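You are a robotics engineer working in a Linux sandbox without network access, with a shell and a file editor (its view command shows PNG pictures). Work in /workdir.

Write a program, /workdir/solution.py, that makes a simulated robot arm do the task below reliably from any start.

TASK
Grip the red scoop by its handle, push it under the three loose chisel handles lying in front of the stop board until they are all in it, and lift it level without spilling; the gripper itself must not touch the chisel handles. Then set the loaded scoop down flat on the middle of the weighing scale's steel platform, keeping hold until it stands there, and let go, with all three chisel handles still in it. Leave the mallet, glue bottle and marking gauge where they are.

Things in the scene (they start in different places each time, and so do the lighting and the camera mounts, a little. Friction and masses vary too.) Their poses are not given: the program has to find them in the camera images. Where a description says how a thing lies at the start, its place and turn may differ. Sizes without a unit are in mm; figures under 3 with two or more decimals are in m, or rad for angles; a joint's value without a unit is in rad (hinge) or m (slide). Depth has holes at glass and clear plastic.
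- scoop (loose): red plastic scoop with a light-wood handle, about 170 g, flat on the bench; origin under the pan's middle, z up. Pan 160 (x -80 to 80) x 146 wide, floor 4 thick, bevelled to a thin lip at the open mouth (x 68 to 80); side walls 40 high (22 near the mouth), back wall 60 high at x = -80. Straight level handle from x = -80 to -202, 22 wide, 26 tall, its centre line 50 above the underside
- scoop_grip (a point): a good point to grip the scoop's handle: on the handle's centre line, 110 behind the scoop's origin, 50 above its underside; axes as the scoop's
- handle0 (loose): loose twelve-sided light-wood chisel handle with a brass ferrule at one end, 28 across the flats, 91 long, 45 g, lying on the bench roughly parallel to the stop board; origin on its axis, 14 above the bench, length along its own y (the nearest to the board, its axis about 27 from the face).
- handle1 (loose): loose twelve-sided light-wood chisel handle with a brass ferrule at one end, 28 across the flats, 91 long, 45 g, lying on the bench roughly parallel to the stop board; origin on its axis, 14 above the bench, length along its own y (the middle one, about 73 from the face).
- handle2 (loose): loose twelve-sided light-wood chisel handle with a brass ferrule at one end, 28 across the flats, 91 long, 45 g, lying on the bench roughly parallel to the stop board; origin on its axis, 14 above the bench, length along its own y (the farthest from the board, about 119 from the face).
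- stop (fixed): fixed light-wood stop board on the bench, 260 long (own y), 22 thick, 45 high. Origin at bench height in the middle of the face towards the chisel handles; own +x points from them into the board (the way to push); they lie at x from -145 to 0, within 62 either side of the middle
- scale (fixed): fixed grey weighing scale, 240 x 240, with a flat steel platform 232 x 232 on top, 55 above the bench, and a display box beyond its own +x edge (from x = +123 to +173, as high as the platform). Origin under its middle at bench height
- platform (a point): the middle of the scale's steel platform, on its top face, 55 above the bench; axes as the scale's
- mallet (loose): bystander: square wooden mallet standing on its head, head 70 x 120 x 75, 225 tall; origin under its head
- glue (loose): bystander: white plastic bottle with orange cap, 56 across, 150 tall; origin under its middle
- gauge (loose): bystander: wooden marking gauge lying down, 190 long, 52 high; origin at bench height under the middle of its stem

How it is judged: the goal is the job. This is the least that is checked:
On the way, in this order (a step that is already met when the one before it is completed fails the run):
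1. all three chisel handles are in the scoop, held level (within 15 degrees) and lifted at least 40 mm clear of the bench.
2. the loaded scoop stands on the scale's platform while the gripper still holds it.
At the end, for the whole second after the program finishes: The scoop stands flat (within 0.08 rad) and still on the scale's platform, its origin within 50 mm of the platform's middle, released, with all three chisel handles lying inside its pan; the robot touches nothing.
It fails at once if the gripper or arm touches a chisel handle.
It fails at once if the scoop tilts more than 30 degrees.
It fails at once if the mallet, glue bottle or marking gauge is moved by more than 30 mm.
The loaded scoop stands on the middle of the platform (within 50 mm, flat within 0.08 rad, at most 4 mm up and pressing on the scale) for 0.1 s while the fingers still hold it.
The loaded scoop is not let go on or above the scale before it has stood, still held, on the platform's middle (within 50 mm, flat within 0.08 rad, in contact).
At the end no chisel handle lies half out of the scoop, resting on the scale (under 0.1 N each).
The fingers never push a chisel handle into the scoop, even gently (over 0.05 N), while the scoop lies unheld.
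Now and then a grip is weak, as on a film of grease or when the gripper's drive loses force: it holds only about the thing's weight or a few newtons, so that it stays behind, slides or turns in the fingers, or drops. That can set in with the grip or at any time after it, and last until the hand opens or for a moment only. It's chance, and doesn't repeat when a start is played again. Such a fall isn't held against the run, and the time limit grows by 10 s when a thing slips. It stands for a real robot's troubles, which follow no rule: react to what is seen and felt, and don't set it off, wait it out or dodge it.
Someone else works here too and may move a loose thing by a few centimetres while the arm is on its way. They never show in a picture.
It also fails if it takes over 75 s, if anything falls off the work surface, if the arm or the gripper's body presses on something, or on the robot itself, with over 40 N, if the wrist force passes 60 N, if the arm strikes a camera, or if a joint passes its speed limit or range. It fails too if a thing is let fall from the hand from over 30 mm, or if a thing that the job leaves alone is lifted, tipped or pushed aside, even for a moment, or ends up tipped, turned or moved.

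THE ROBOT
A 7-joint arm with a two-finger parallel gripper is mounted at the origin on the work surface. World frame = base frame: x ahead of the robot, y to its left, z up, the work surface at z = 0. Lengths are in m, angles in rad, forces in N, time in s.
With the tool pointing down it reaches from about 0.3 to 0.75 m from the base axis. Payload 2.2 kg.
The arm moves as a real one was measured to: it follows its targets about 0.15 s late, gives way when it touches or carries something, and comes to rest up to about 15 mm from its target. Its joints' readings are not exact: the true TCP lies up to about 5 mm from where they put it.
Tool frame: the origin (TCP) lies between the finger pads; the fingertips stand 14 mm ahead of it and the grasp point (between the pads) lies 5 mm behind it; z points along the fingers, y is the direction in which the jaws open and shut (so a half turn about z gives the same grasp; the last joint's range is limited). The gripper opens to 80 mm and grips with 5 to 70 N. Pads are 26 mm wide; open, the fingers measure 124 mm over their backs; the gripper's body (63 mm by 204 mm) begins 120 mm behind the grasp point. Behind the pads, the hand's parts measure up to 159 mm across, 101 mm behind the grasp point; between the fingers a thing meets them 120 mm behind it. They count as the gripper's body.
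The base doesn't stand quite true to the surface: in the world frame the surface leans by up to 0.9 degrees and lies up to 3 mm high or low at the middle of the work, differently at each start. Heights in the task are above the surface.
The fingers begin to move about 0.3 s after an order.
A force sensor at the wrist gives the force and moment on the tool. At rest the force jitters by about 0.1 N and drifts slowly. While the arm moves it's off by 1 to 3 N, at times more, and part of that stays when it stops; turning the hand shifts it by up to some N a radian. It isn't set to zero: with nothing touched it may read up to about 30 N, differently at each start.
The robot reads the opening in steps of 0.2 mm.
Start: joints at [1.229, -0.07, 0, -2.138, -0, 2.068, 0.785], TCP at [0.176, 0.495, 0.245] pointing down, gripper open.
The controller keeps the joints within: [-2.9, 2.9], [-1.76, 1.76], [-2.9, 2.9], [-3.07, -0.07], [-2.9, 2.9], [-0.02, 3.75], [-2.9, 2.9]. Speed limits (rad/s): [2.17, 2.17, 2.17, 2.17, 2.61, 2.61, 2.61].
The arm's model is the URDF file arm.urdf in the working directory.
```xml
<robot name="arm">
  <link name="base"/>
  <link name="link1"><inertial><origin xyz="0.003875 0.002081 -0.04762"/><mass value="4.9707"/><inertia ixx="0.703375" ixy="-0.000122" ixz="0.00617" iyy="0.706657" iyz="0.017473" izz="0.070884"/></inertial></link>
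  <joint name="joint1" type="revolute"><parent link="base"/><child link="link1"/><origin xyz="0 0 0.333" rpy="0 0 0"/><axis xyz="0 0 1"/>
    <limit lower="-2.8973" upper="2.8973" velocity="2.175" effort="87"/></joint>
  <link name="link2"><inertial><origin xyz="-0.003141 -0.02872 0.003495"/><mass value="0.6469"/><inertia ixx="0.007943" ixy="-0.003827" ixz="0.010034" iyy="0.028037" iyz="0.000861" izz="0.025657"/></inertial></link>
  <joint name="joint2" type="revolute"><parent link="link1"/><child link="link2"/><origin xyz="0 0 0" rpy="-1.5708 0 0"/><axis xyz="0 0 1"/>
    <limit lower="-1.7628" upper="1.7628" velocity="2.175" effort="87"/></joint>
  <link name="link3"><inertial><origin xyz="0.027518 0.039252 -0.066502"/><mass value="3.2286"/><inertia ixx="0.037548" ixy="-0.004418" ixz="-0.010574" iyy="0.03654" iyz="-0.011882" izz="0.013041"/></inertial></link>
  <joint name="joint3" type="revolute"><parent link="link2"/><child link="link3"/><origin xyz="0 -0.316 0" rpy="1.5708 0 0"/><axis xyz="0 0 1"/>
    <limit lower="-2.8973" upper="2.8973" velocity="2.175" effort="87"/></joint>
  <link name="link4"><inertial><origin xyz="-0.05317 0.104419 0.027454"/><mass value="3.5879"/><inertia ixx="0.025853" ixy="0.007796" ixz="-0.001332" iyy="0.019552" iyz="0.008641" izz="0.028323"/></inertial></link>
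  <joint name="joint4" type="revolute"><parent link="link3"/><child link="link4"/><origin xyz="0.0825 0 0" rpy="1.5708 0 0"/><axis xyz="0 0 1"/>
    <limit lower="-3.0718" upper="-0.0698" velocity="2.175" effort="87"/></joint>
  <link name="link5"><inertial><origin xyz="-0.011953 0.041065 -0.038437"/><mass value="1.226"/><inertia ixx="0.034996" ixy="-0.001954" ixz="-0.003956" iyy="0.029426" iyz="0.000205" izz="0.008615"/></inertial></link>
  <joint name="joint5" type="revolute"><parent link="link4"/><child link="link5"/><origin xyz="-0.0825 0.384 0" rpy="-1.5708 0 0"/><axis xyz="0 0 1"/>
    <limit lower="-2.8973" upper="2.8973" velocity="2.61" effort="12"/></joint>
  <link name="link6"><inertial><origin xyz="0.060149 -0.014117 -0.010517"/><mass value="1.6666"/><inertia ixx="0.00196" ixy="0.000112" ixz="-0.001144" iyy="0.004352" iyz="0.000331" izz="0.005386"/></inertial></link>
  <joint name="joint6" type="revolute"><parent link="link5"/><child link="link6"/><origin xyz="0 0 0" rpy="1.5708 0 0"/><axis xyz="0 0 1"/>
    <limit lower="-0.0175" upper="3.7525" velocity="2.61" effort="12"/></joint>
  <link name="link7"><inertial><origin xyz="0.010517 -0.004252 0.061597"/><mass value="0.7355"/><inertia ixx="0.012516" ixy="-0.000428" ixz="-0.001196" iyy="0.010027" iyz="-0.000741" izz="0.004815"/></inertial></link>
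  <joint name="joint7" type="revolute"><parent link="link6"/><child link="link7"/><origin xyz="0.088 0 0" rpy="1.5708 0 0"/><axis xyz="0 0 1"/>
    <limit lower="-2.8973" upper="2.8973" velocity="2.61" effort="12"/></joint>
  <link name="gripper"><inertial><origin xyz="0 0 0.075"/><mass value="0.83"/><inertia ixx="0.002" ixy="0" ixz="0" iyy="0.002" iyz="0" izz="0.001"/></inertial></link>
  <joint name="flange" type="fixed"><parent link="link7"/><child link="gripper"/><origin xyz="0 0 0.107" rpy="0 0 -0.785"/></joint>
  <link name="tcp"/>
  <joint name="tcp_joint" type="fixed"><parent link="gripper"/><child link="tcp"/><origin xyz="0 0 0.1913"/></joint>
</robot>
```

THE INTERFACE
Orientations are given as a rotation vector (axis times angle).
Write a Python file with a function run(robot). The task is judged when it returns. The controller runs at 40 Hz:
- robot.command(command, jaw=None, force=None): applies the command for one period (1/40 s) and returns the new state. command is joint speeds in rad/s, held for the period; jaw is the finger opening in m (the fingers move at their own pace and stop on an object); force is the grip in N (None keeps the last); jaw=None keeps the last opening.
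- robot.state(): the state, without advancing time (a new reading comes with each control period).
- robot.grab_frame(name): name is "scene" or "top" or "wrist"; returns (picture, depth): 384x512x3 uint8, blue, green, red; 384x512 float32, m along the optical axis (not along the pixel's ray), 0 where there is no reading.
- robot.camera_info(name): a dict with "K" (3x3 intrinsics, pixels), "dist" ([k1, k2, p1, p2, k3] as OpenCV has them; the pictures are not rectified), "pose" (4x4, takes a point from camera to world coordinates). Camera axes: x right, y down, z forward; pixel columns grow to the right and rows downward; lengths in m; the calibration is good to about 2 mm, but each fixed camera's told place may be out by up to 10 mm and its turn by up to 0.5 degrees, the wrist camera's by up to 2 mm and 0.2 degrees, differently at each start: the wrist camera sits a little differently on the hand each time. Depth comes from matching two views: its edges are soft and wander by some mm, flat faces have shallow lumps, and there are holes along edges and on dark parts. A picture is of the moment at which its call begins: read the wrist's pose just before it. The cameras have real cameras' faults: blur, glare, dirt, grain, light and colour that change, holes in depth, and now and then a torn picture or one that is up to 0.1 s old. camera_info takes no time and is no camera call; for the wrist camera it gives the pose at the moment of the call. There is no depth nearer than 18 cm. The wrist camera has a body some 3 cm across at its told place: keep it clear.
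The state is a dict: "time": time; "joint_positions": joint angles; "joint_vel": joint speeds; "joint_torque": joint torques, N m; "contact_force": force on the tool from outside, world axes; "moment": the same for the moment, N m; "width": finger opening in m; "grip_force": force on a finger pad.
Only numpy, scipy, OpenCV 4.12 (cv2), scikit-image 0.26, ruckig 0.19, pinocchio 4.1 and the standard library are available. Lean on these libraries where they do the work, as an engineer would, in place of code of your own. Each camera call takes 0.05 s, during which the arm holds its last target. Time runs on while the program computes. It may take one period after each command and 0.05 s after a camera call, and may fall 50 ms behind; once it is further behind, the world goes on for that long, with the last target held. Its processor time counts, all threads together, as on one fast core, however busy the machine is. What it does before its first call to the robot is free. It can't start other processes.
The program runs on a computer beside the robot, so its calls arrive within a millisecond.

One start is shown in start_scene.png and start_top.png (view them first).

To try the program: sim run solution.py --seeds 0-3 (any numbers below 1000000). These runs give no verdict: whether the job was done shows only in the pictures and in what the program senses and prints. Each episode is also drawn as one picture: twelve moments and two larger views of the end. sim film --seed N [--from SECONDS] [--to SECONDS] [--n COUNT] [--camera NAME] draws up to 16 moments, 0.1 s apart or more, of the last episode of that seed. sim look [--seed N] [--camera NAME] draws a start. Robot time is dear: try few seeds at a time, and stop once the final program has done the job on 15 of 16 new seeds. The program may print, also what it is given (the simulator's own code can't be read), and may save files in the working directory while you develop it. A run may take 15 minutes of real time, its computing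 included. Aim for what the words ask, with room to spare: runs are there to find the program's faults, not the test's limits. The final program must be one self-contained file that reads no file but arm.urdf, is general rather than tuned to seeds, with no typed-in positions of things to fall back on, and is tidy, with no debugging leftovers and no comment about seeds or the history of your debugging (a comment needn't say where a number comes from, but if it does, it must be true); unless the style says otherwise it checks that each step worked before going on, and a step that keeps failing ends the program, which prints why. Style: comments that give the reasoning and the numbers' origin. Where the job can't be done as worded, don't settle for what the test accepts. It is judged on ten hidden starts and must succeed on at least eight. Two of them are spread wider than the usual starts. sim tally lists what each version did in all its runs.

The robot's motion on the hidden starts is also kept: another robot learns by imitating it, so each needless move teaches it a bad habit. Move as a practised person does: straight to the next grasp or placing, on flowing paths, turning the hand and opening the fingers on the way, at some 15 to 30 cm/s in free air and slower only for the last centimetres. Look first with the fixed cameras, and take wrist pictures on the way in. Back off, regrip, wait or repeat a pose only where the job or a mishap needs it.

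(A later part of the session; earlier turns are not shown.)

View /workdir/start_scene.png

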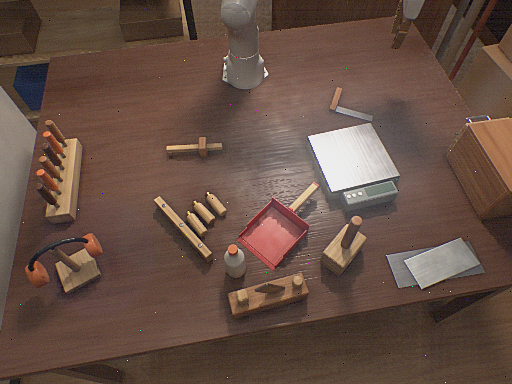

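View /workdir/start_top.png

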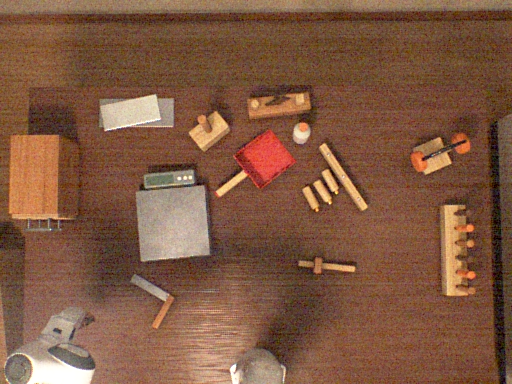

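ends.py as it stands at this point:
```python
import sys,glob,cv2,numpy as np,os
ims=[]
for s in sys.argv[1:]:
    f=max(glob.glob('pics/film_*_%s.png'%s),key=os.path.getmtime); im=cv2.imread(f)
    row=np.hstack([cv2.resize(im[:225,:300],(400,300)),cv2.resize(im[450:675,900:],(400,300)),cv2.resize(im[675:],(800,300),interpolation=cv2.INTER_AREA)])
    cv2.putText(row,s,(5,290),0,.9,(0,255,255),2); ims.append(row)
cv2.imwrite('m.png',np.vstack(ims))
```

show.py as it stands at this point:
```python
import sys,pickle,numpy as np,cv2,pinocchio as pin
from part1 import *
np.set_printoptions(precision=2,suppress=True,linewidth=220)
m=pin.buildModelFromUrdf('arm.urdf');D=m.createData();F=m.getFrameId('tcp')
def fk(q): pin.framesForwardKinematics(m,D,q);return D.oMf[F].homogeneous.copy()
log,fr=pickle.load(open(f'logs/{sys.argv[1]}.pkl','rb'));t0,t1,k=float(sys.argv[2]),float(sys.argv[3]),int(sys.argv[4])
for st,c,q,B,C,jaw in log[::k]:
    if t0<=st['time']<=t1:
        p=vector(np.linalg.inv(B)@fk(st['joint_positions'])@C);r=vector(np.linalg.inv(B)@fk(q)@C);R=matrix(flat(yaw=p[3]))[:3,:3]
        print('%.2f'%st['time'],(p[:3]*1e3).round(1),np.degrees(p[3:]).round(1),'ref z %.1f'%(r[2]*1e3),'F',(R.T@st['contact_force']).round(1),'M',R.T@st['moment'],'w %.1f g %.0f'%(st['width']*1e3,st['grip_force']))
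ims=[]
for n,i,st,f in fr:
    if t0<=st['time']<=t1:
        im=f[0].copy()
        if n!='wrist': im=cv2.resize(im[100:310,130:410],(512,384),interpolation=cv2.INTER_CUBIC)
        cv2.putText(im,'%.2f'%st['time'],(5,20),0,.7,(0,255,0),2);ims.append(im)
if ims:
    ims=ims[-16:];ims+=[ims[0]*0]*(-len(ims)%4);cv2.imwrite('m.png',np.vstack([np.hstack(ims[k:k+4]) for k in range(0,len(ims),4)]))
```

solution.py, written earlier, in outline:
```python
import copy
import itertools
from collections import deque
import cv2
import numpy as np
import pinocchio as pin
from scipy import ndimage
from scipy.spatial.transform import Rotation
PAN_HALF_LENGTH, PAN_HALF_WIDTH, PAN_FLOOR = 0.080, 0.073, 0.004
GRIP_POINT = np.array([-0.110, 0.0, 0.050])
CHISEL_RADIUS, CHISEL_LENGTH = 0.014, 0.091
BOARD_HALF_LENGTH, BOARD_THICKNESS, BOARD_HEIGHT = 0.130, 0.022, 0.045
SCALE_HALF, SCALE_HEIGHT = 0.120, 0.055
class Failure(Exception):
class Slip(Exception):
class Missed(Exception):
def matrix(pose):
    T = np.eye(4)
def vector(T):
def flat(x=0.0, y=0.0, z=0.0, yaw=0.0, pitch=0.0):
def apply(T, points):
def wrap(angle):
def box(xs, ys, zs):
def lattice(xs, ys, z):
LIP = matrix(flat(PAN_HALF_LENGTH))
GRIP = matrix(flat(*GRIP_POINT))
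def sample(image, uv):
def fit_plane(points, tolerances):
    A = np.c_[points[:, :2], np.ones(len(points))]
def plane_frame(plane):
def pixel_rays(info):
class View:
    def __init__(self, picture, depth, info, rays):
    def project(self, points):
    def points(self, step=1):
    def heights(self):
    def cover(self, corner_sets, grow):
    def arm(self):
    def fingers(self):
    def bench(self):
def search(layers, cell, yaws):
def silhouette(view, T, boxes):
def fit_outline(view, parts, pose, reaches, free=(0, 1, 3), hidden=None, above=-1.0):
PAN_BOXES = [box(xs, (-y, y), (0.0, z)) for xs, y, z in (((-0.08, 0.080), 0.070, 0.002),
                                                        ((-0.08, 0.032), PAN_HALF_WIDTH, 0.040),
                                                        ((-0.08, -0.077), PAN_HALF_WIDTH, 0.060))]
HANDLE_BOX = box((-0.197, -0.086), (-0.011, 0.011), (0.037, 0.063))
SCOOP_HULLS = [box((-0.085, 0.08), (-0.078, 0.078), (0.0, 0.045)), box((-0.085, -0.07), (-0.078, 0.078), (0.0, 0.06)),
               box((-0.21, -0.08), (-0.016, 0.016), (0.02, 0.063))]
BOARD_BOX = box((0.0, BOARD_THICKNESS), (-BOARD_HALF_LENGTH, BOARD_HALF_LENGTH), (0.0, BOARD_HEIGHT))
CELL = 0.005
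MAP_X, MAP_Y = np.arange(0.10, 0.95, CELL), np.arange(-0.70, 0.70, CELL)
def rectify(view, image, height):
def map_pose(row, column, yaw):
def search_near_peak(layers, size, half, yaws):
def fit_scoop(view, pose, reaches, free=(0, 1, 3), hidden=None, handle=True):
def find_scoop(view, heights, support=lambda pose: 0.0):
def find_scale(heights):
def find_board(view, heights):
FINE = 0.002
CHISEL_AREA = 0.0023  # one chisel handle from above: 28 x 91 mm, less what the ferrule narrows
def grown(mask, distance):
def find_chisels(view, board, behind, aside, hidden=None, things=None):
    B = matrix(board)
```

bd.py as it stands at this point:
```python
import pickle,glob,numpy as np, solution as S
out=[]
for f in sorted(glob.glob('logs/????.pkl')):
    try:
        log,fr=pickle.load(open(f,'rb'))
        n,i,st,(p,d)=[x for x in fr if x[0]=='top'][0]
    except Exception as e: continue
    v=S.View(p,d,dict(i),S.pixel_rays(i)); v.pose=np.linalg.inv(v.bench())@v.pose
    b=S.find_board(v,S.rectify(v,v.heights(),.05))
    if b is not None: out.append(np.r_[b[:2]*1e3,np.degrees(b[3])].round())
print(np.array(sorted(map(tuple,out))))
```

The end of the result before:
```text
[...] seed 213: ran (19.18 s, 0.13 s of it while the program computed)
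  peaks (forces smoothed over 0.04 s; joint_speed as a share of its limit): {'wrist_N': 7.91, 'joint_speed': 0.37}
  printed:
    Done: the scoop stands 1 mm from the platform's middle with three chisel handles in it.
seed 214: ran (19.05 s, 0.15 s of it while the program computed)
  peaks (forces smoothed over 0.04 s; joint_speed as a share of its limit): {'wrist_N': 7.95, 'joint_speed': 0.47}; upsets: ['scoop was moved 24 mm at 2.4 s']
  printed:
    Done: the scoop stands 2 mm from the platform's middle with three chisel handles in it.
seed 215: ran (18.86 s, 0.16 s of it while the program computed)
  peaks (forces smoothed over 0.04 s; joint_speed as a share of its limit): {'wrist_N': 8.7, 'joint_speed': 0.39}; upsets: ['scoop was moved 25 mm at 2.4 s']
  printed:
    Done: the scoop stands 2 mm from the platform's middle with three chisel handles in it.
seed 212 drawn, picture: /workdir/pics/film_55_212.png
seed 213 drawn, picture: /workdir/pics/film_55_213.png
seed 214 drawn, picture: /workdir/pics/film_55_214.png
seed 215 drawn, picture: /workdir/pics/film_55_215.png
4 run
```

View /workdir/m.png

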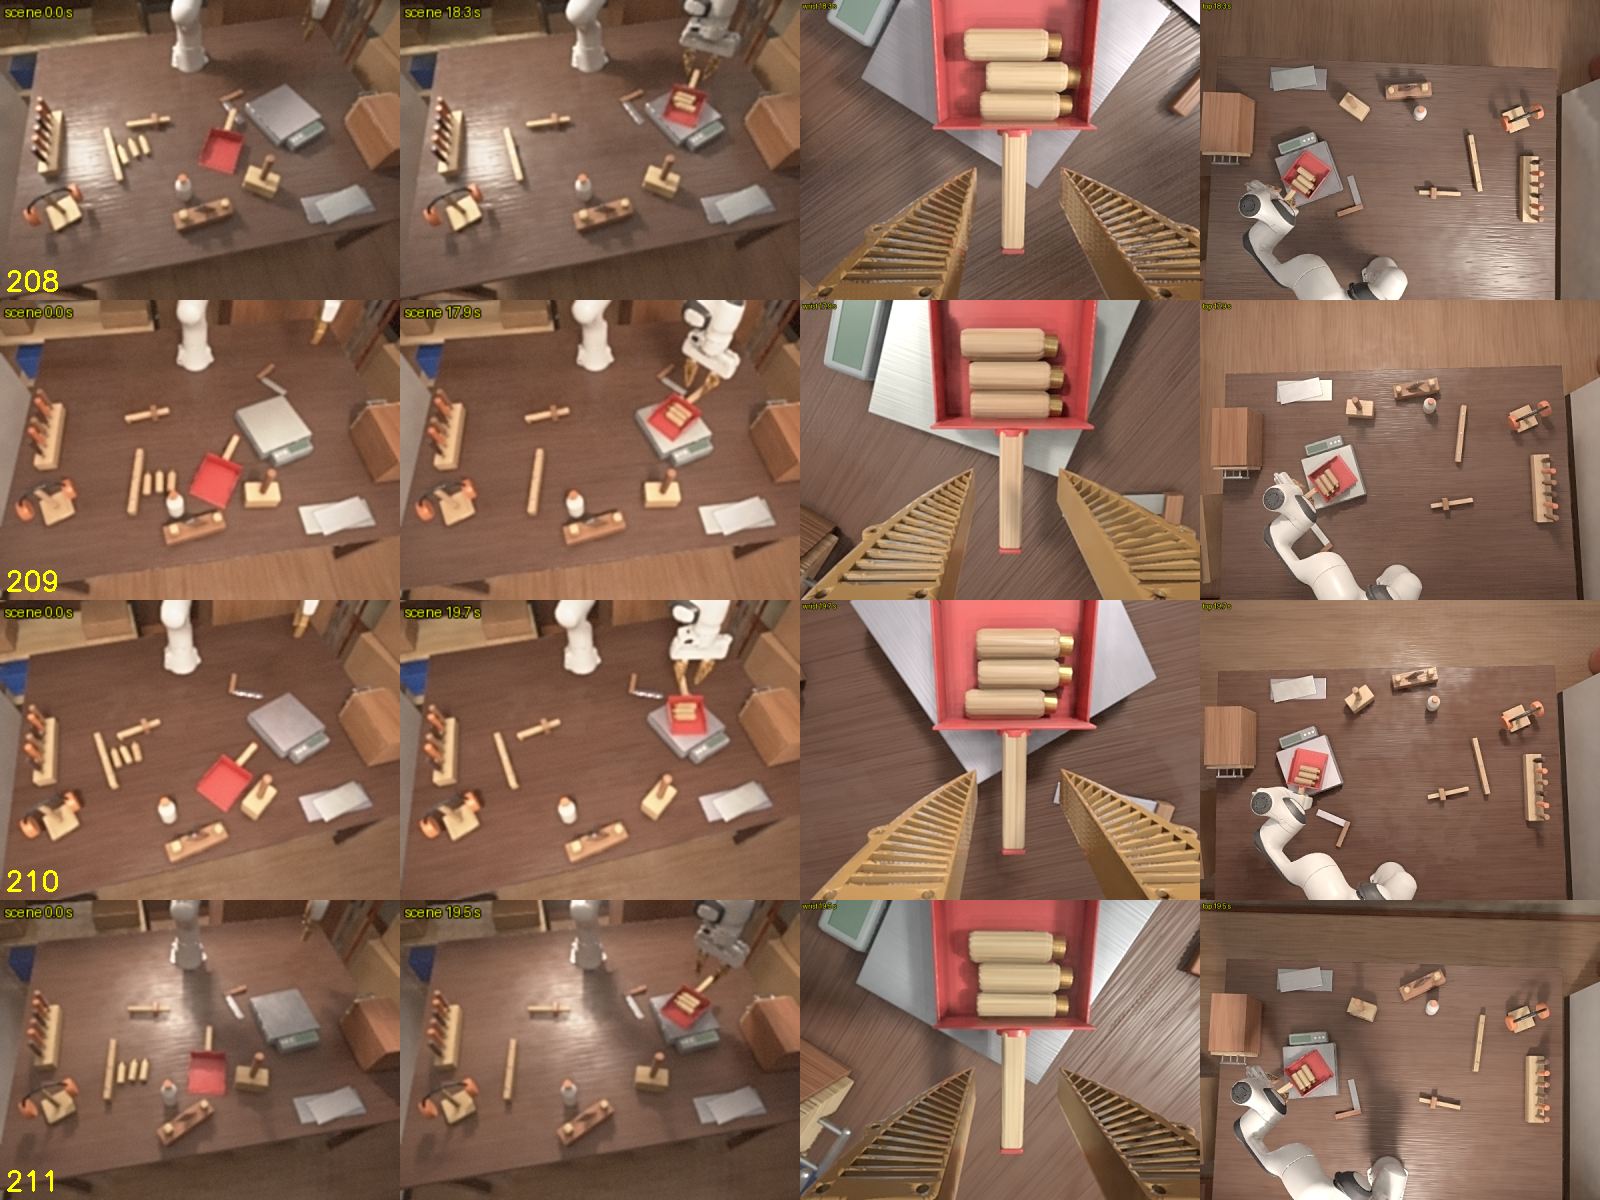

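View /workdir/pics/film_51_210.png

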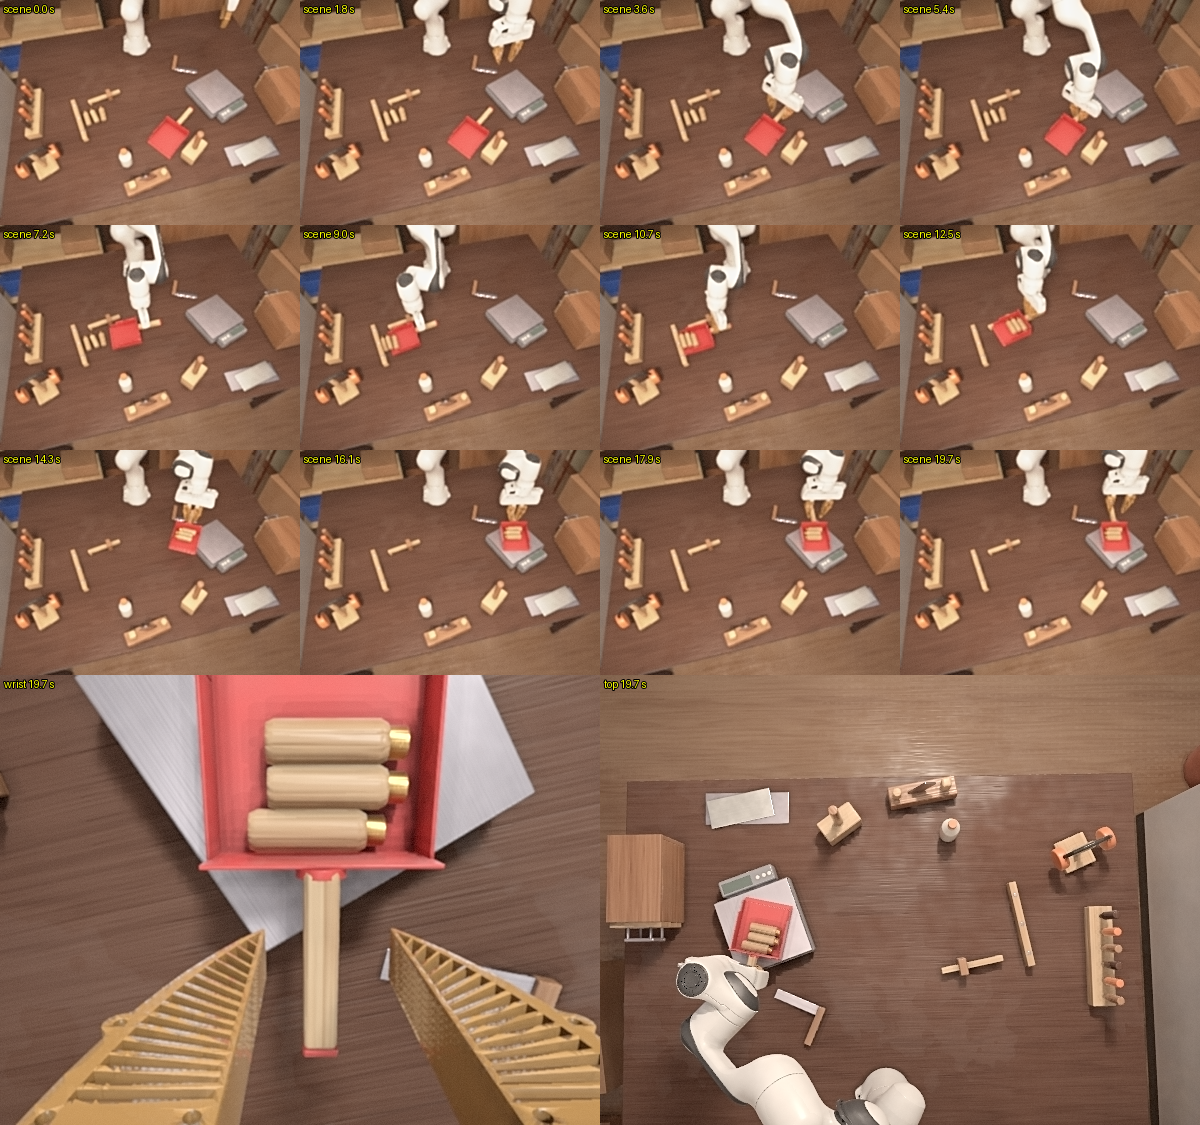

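```bash
cd /workdir && python3 ends.py 212 213 214 215; sim film --seed 212 --from 4.5 --to 16.5 --n 16 --camera wrist; sim tally | tail -6
```

View /workdir/m.png

View /workdir/pics/film_55_212.png

```text
picture: /workdir/pics/part_1_212.png
version 14, devf.py: 1 runs, on seeds 13; peak wrist force 22 N, highest fall 22 mm, largest shift of a thing to be left alone 0 mm
version 15, dev.py: 4 runs, on seeds 14-17; peak wrist force 11 N, highest fall 2 mm, largest shift of a thing to be left alone 0 mm
version 16, solution.py: 4 runs, on seeds 100-103; peak wrist force 9 N, highest fall 2 mm, largest shift of a thing to be left alone 43 mm
version 17, dev.py: 1 runs, on seeds 102; peak wrist force 8 N, highest fall 2 mm, largest shift of a thing to be left alone 0 mm
version 18, dev.py: 1 runs, on seeds 102; peak wrist force 9 N, highest fall 2 mm, largest shift of a thing to be left alone 0 mm
version 19, solution.py as it stands: 16 runs, on seeds 200-215; peak wrist force 14 N, highest fall 3 mm, largest shift of a thing to be left alone 0 mm
```

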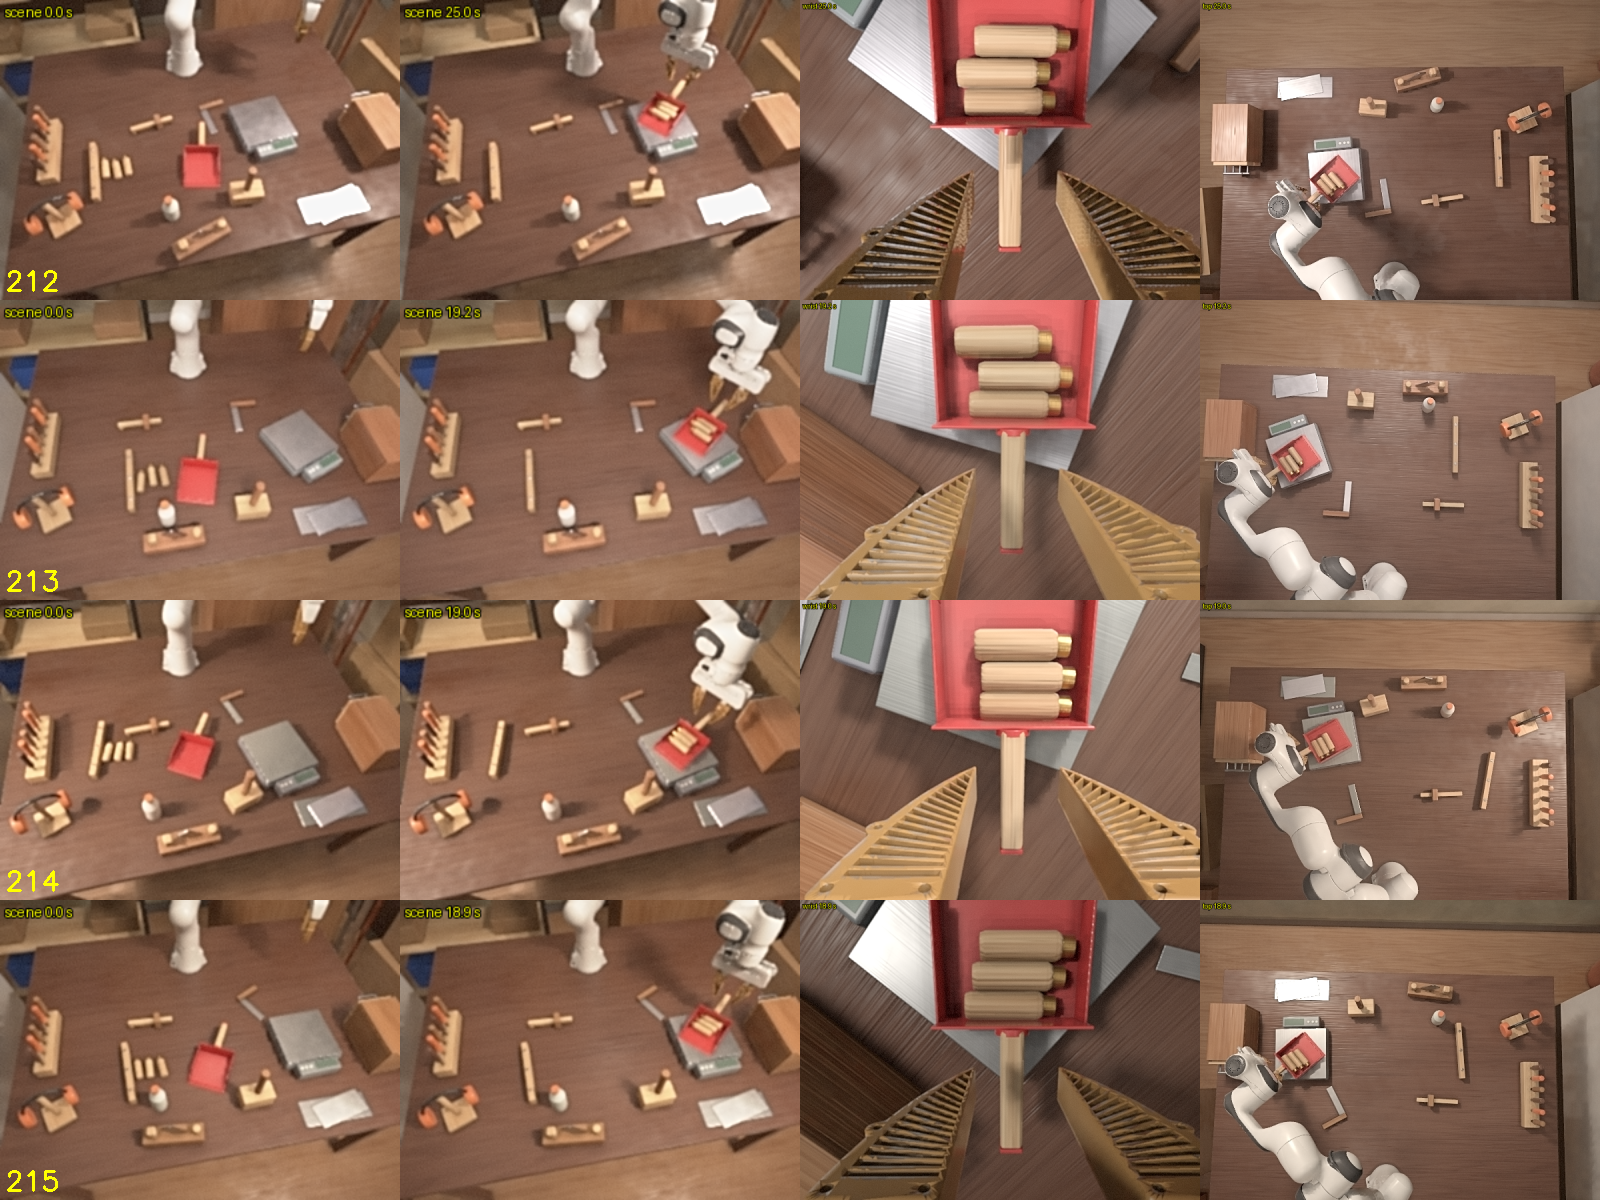

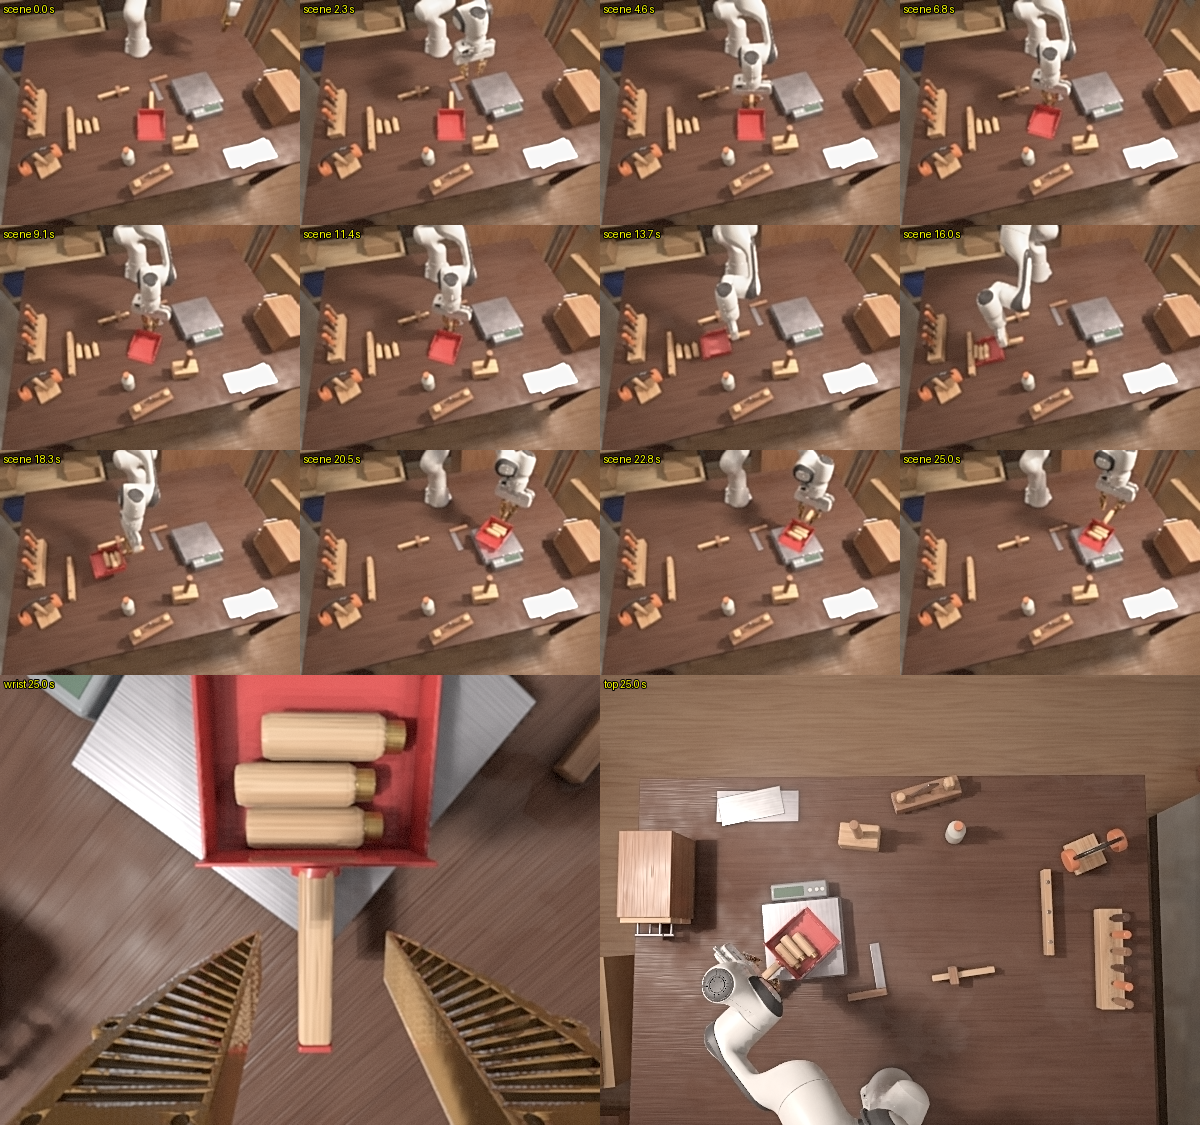

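```bash
cd /workdir && python3 ends.py 100 101 103
```

View /workdir/m.png

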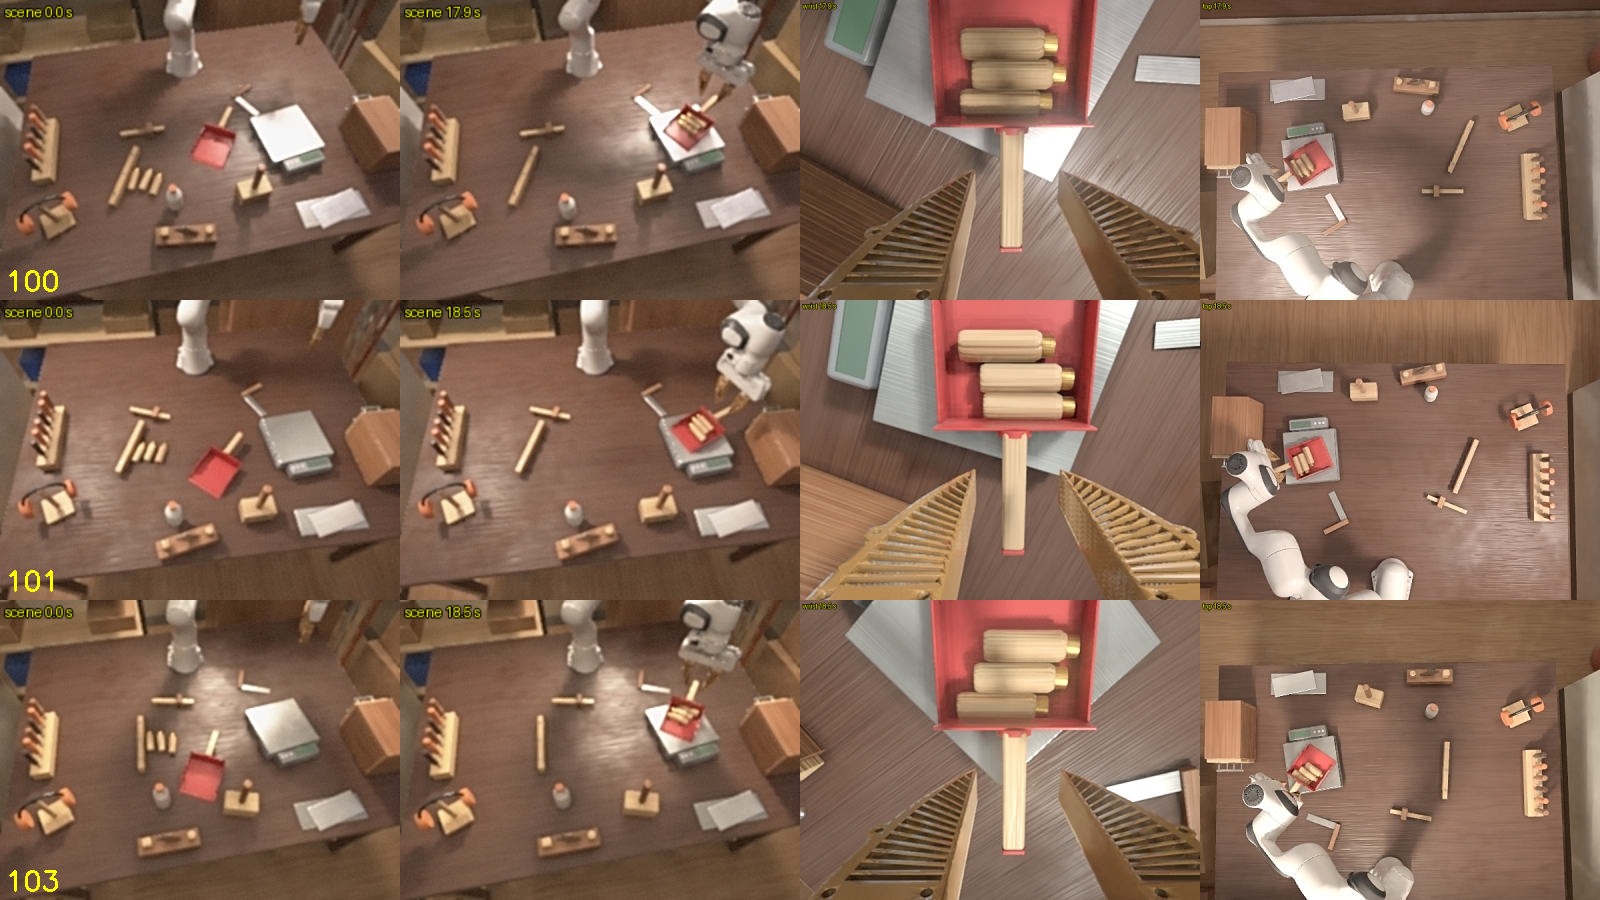

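```bash
cd /workdir && sim film --seed 100 --from 5.0 --to 12.5 --n 16 --camera top; ls -t pics | head -2
```

```bash
cd /workdir && cat viz.py; ls *.py
```

```text
picture: /workdir/pics/part_2_100.png
part_2_100.png
part_1_212.png
```

```text
import numpy as np,cv2,pickle,glob
def load(i): return pickle.load(open(glob.glob(f'data/s{i}_*')[0],'rb'))
def cloud(dep,info):
    v,u=np.mgrid[:384,:512]
    n=cv2.undistortPoints(np.stack([u,v],-1).reshape(-1,1,2).astype(np.float32),info['K'],info['dist']).reshape(384,512,2)
    p=np.dstack([n,np.ones((384,512))])*dep[...,None]
    return p@info['pose'][:3,:3].T+info['pose'][:3,3]
if __name__=='__main__':
  rows=[]
  for i in (0,3):
    d=load(i);r=[]
    for n in ('scene','top','wrist'):
        im,dep=d[n][0];P=cloud(dep,d[n+'_info'])
        h=cv2.applyColorMap(np.clip((P[...,2]+.02)/.1*255,0,255).astype(np.uint8),cv2.COLORMAP_TURBO);h[dep==0]=0
        r.append(np.vstack([im,h]))
    rows.append(np.hstack(r))
  cv2.imwrite('m.png',np.vstack(rows))
armsim.py
bd.py
dev.py
devf.py
ends.py
fault.py
grab.py
ident.py
ident2.py
js.py
lat.py
lib.py
part1.py
part2.py
part3.py
ph.py
probe.py
rk.py
show.py
solution.py
t1.py
t2.py
t3.py
t4.py
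t5.py
tt.py
tune.py
tune2.py
v2.py
v3.py
viz.py
wrap.py
```

View /workdir/pics/part_2_100.png

```bash
cd /workdir && sim run dev.py --seeds 100; sim tally | tail -1
```

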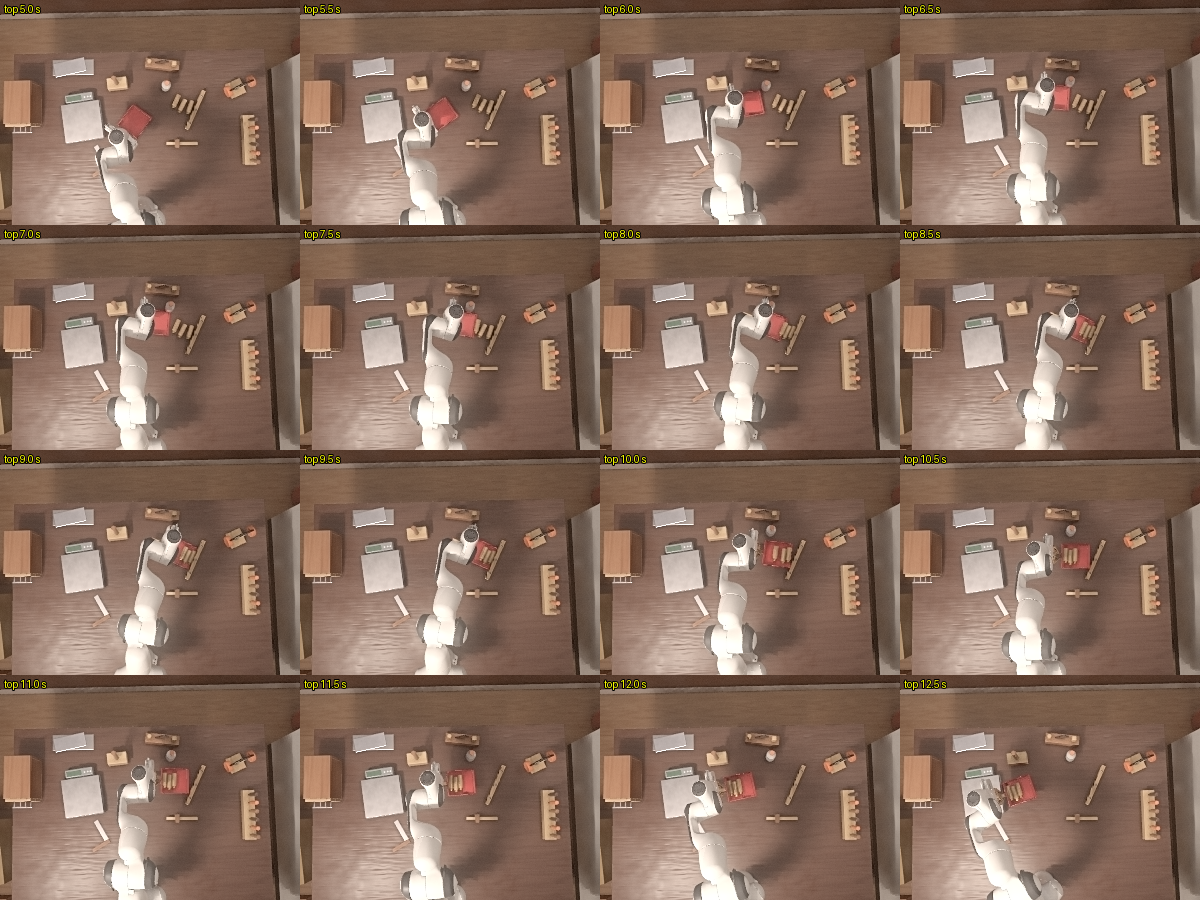

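```text
seed 100: ran (17.79 s, 0.12 s of it while the program computed)
  peaks (forces smoothed over 0.04 s; joint_speed as a share of its limit): {'wrist_N': 7.26, 'joint_speed': 0.4}
  printed:
    0.00-0.17 survey ('top', array([519.4,  20. , -35. ]), array([ 589.2, -346.5, -115.7]), array([532.3, 331.8]), 2.88)
    1.79-1.87 track_scoop 14.8
    2.14-2.22 track_scoop 3.8
    2.54-2.62 track_scoop 1.1
    3.57-3.62 look_for_chisels (3, 2.83)
    4.04-4.09 check_hold (0.29, array([ 1.1, -0. , -0.1, -0.5,  0. ,  0.1]))
    4.09-4.14 calibrate [ 601.  -330.1 -114.9]
    0.17-4.14 take [526.3  35.1   0.  -34.2   0.    0. ]
    4.14-4.14 entry_angles [20.  3.]
       route risk 0.513 bulge 0.00 top 0.020
    4.84-4.92 check_hold (0.23, array([-0.6,  0.1, -0.2,  0.3,  0.1, -0.1]))
    5.79-5.87 look_for_chisels (3, 2.86)
    6.04-6.12 check_hold (0.23, array([ 0.3,  0.2, -0.1,  0.4,  0.1, -0.1]))
    4.14-8.97 push [ 2.8  0.6 -4.8  0.2  3.2 -0. ]
       route risk 0.378 bulge 0.00 top 0.088
    9.77-9.84 check_hold (0.98, array([-0.6, -0.2, -0.4, -0.4,  0.1,  0. ]))
       route risk 0.015 bulge 0.00 top 0.095
    10.99-11.07 check_hold (3.36, array([-1. , -0.4, -2.4, -0. ,  1. ,  0. ]))
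    12.89-12.97 check_hold (3.45, array([ 0.6,  0.1, -0. ,  0.1, -0.5,  0. ]))
    12.97-14.82 lower [536.6 347.6  56.3 -56.4  -0.3   0.2]
    14.82-14.87 check_hold (3.5, array([ 0.2,  0. , -0. ,  0.2, -0.2,  0. ]))
    Done: the scoop stands 1 mm from the platform's middle with three chisel handles in it.
    q7 max 2.60
    log logs/eb19.pkl
seed 100 drawn, picture: /workdir/pics/film_56_100.png
1 run
version 20, dev.py: 1 runs, on seeds 100; peak wrist force 7 N, highest fall 2 mm, largest shift of a thing to be left alone 38 mm
```

```bash
cd /workdir && cat > geo.py <<'E'
import pickle,glob,sys,numpy as np,cv2, solution as S, pinocchio as pin
from solution import *
from viz import load
np.set_printoptions(precision=3,suppress=True,linewidth=200)
m=pin.buildModelFromUrdf('arm.urdf')
class R:
    def __init__(s,d):s.d=d;s.k=0
    def state(s):return s.d['state']
    def camera_info(s,n):return dict(s.d[n+'_info'])
    def grab_frame(s,n):return s.d[n][0]
def fromlog(f):
    log,fr=pickle.load(open(f,'rb')); d={'state':fr[0][2]}
    for n,i,st,im in fr:
        if n not in d: d[n]=[im]; d[n+'_info']=i
    return d
def job(d):
    j=Job(R(d),m); j.survey(); return j
def all_jobs():
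    out={}
    for i in range(12): out['s%d'%i]=load(i)
    for f in sorted(glob.glob('logs/????.pkl')):
        try: out[f[5:9]]=fromlog(f)
        except Exception as e: pass
    return out
if __name__=='__main__':
  for k,d in all_jobs().items():
    try: j=job(d)
    except Exception as e: print(k,'x',repr(e)); continue
    P=apply(np.linalg.inv(matrix(j.board)),j.things)
    g=P[(j.things[:,2]>.10)&(j.things[:,2]<.16)&(np.hypot(*(j.things[:,:2]-[.75,-.15]).T)<.14)]
    c=np.vstack(j.chisels)
    a=j.entry_angles(); e,f=j.push_line(*a); way=along(e,push_strokes(e,f),np.linspace(0,1.8,20))
    print(k,'board',j.board[:2],np.degrees(j.board[3]).round(),'glue(board)',np.median(g[:,:2],0),'world',np.median(apply(matrix(j.board),g)[:,:2],0),'chis',c[:,0].min().round(3),c[:,1].min().round(3),c[:,1].max().round(3),np.degrees(a),'gap %.3f'%j.clear.gaps(way,LOADED_DISCS).min())
E
python3 geo.py
```

```text
s0 board [ 0.53  -0.447] -115.0 glue(board) [-0.382  0.068] world [ 0.751 -0.128] chis -0.132 -0.057 0.057 [0. 8.] gap 0.033
s1 board [ 0.663 -0.224] -56.0 glue(board) [-0.076  0.125] world [ 0.72  -0.097] chis -0.134 -0.057 0.053 [0. 3.] gap 0.018
s2 board [ 0.579 -0.299] -100.0 glue(board) [-0.131  0.132] world [ 0.732 -0.196] chis -0.134 -0.041 0.053 [0. 3.] gap 0.028
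s3 board [ 0.482 -0.288] -96.0 glue(board) [-0.16   0.289] world [ 0.785 -0.156] chis -0.136 -0.053 0.047 [0. 3.] gap 0.045
s4 board [ 0.594 -0.271] -107.0 glue(board) [-0.185  0.156] world [ 0.797 -0.139] chis -0.132 -0.043 0.055 [15.  3.] gap 0.026
s5 board [ 0.626 -0.295] -95.0 glue(board) [-0.116  0.155] world [ 0.791 -0.192] chis -0.136 -0.045 0.061 [0. 3.] gap 0.031
s6 board [ 0.555 -0.385] -96.0 glue(board) [-0.276  0.178] world [ 0.76  -0.129] chis -0.136 -0.051 0.057 [0. 3.] gap 0.071
s7 board [ 0.519 -0.368] -120.0 glue(board) [-0.266  0.119] world [ 0.754 -0.198] chis -0.136 -0.045 0.055 [5. 3.] gap 0.025
s8 board [ 0.448 -0.311] -91.0 glue(board) [-0.139  0.273] world [ 0.723 -0.175] chis -0.13 -0.053 0.043 [0. 3.] gap 0.043
s9 board [ 0.636 -0.29 ] -93.0 glue(board) [-0.145  0.118] world [ 0.761 -0.151] chis -0.14 -0.045 0.057 [0. 3.] gap 0.014
s10 board [ 0.591 -0.307] -93.0 glue(board) [-0.16   0.135] world [ 0.735 -0.155] chis -0.136 -0.053 0.057 [0. 3.] gap 0.033
s11 board [ 0.419 -0.275] -98.0 glue(board) [-0.125  0.442] world [ 0.874 -0.211] chis -0.134 -0.049 0.057 [-5.  8.] gap 0.017
0eb9 board [ 0.539 -0.248] -101.0 glue(board) [-0.084  0.218] world [ 0.77  -0.209] chis -0.132 -0.053 0.059 [0. 3.] gap 0.029
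241d board [ 0.448 -0.311] -91.0 glue(board) [-0.136  0.272] world [ 0.722 -0.178] chis -0.132 -0.053 0.043 [0. 3.] gap 0.037
3881 board [ 0.526 -0.457] -82.0 glue(board) [-0.245  0.318] world [ 0.804 -0.169] chis -0.128 -0.043 0.051 [0. 3.] gap 0.043
4826 board [ 0.482 -0.288] -96.0 glue(board) [-0.161  0.289] world [ 0.785 -0.156] chis -0.138 -0.053 0.047 [0. 3.] gap 0.047
7e7c board [ 0.636 -0.29 ] -92.0 glue(board) [-0.143  0.118] world [ 0.761 -0.152] chis -0.14 -0.045 0.057 [0. 3.] gap 0.014
82d1 board [ 0.632 -0.329] -98.0 glue(board) [-0.154  0.147] world [ 0.797 -0.196] chis -0.134 -0.057 0.055 [5. 3.] gap 0.026
a130 board [ 0.53  -0.447] -115.0 glue(board) [-0.382  0.072] world [ 0.754 -0.129] chis -0.132 -0.057 0.057 [0. 3.] gap 0.021
a3d8 board [ 0.535 -0.376] -119.0 glue(board) [-0.26   0.116] world [ 0.764 -0.208] chis -0.136 -0.045 0.057 [5. 3.] gap 0.020
a5ab board [ 0.591 -0.307] -93.0 glue(board) [-0.159  0.137] world [ 0.738 -0.157] chis -0.136 -0.055 0.057 [0. 3.] gap 0.038
bf9e board [ 0.476 -0.242] -92.0 glue(board) [-0.091  0.344] world [ 0.823 -0.165] chis -0.13 -0.051 0.045 [10.  3.] gap 0.031
eb19 board [ 0.589 -0.347] -116.0 glue(board) [-0.218  0.058] world [ 0.735 -0.175] chis -0.132 -0.051 0.049 [15.  8.] gap -0.015
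ecca board [ 0.419 -0.274] -98.0 glue(board) [-0.123  0.442] world [ 0.873 -0.214] chis -0.134 -0.043 0.057 [0. 8.] gap 0.012
f48b board [ 0.663 -0.224] -56.0 glue(board) [-0.075  0.125] world [ 0.721 -0.096] chis -0.134 -0.057 0.053 [0. 3.] gap 0.020
f6e4 board [ 0.54  -0.351] -96.0 glue(board) [-0.182  0.183] world [ 0.741 -0.19 ] chis -0.138 -0.059 0.059 [0. 3.] gap 0.076
```

```bash
cd /workdir && cat > mc0.py <<'E'
from geo import *
J={k:job(d) for k,d in all_jobs().items()}
B=[];G=[];prof=[]
for k,j in J.items():
    if any(np.linalg.norm(j.board[:2]-b[:2])<.004 for b in B): continue
    t=j.things; near=(np.hypot(*(t[:,:2]-[.78,-.16]).T)<.14)
    top=t[near&(t[:,2]>.125)&(t[:,2]<.17)]; c=np.median(top[:,:2],0)
    B.append(j.board);G.append(c)
    r=np.hypot(*(t[:,:2]-c).T)
    prof.append([np.percentile(r[(r<.05)&(t[:,2]>z)],98) if ((r<.05)&(t[:,2]>z)).any() else 0 for z in (.05,.08,.1,.11,.12,.13,.14)])
    print(k,apply(np.linalg.inv(matrix(j.board)),np.r_[c,0])[:2])
print(np.median(prof,0))
pickle.dump((B,G),open('bg.pkl','wb'))
P=np.array([apply(np.linalg.inv(matrix(b)),np.r_[g,0])[:2] for b in B for g in G])
ok=np.min([np.hypot(P[:,0]-x,P[:,1]) for x in (-.027,-.073,-.119)],0)>.11
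P=P[ok]; print(len(P))
for y in (.0,.04,.06,.08,.09,.1,.11,.12): print(y,np.mean((P[:,1]<y)&(P[:,0]>-.345)).round(3))
print(P[(P[:,1]<.11)&(P[:,0]>-.4)])
E
python3 mc0.py; python3 show.py eb19 5.0 11 0.5 | cut -c1-200; python3 - <<'E'
import pickle,cv2,numpy as np
log,fr=pickle.load(open('/workdir/logs/eb19.pkl','rb'))
ims=[cv2.resize(f[3][0],None,fx=1.5,fy=1.5) for f in fr if f[0]=='scene'][:1]+[cv2.resize(f[3][0],None,fx=1.5,fy=1.5) for f in fr if f[0]=='wrist'][-7:-4]
cv2.imwrite('/workdir/m.png',np.vstack([np.hstack(ims[:2]),np.hstack(ims[2:])]))
E
```

View /workdir/m.png

```text
s0 [-0.382  0.071]
s1 [-0.079  0.122]
s2 [-0.128  0.133]
s3 [-0.16   0.289]
s4 [-0.186  0.16 ]
s5 [-0.115  0.156]
s6 [-0.276  0.181]
s7 [-0.263  0.122]
s8 [-0.136  0.273]
s9 [-0.143  0.119]
s10 [-0.158  0.136]
s11 [nan nan]
0eb9 [-0.081  0.226]
3881 [-0.245  0.32 ]
82d1 [-0.149  0.146]
a3d8 [-0.259  0.121]
bf9e [-0.093  0.347]
eb19 [-0.215  0.058]
f6e4 [-0.176  0.182]
[0.031 0.026 0.022 0.019 0.016 0.013 0.009]
314
0.0 0.0
0.04 0.01
0.06 0.022
0.08 0.061
0.09 0.086
0.1 0.108
0.11 0.14
0.12 0.194
[[-0.382  0.071]
 [-0.311  0.08 ]
 [-0.386  0.079]
 [-0.317  0.103]
 [-0.325  0.064]
 [-0.364  0.088]
 [-0.35   0.066]
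 [-0.33   0.074]
 [-0.316  0.087]
 [ 0.055  0.1  ]
 [ 0.048  0.095]
 [-0.231  0.1  ]
 [-0.209  0.067]
 [-0.211  0.075]
 [-0.325  0.085]
 [-0.341  0.035]
 [-0.255  0.1  ]
 [-0.33   0.092]
 [-0.267  0.082]
 [-0.309  0.103]
 [-0.292  0.083]
 [-0.273  0.092]
 [-0.26   0.106]
 [-0.203  0.073]
 [-0.215  0.094]
 [-0.248  0.054]
 [-0.216  0.103]
 [-0.193  0.105]
 [-0.323  0.069]
 [-0.339  0.019]
 [-0.253  0.084]
 [-0.328  0.076]
 [-0.261  0.105]
 [-0.265  0.066]
 [-0.307  0.087]
 [-0.29   0.067]
 [-0.271  0.076]
 [-0.258  0.09 ]
 [-0.268  0.054]
 [-0.287  0.005]
 [-0.256  0.095]
 [-0.278  0.101]
 [-0.272  0.062]
 [-0.204  0.087]
 [-0.25   0.071]
 [-0.235  0.05 ]
 [-0.2    0.102]
 [-0.215  0.058]]
numpy/_core/fromnumeric.py:3860: RuntimeWarning: Mean of empty slice.
  return _methods._mean(a, axis=axis, dtype=dtype,
numpy/_core/_methods.py:136: RuntimeWarning: invalid value encountered in divide
  ret = um.true_divide(
Traceback (most recent call last):
  File "/workdir/show.py", line 6, in <module>
    log,fr=pickle.load(open(f'logs/{sys.argv[1]}.pkl','rb'));t0,t1,k=float(sys.argv[2]),float(sys.argv[3]),int(sys.argv[4])
                                                                                                           ~~~^^^^^^^^^^^^^
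ValueError: invalid literal for int() with base 10: '0.5'
```

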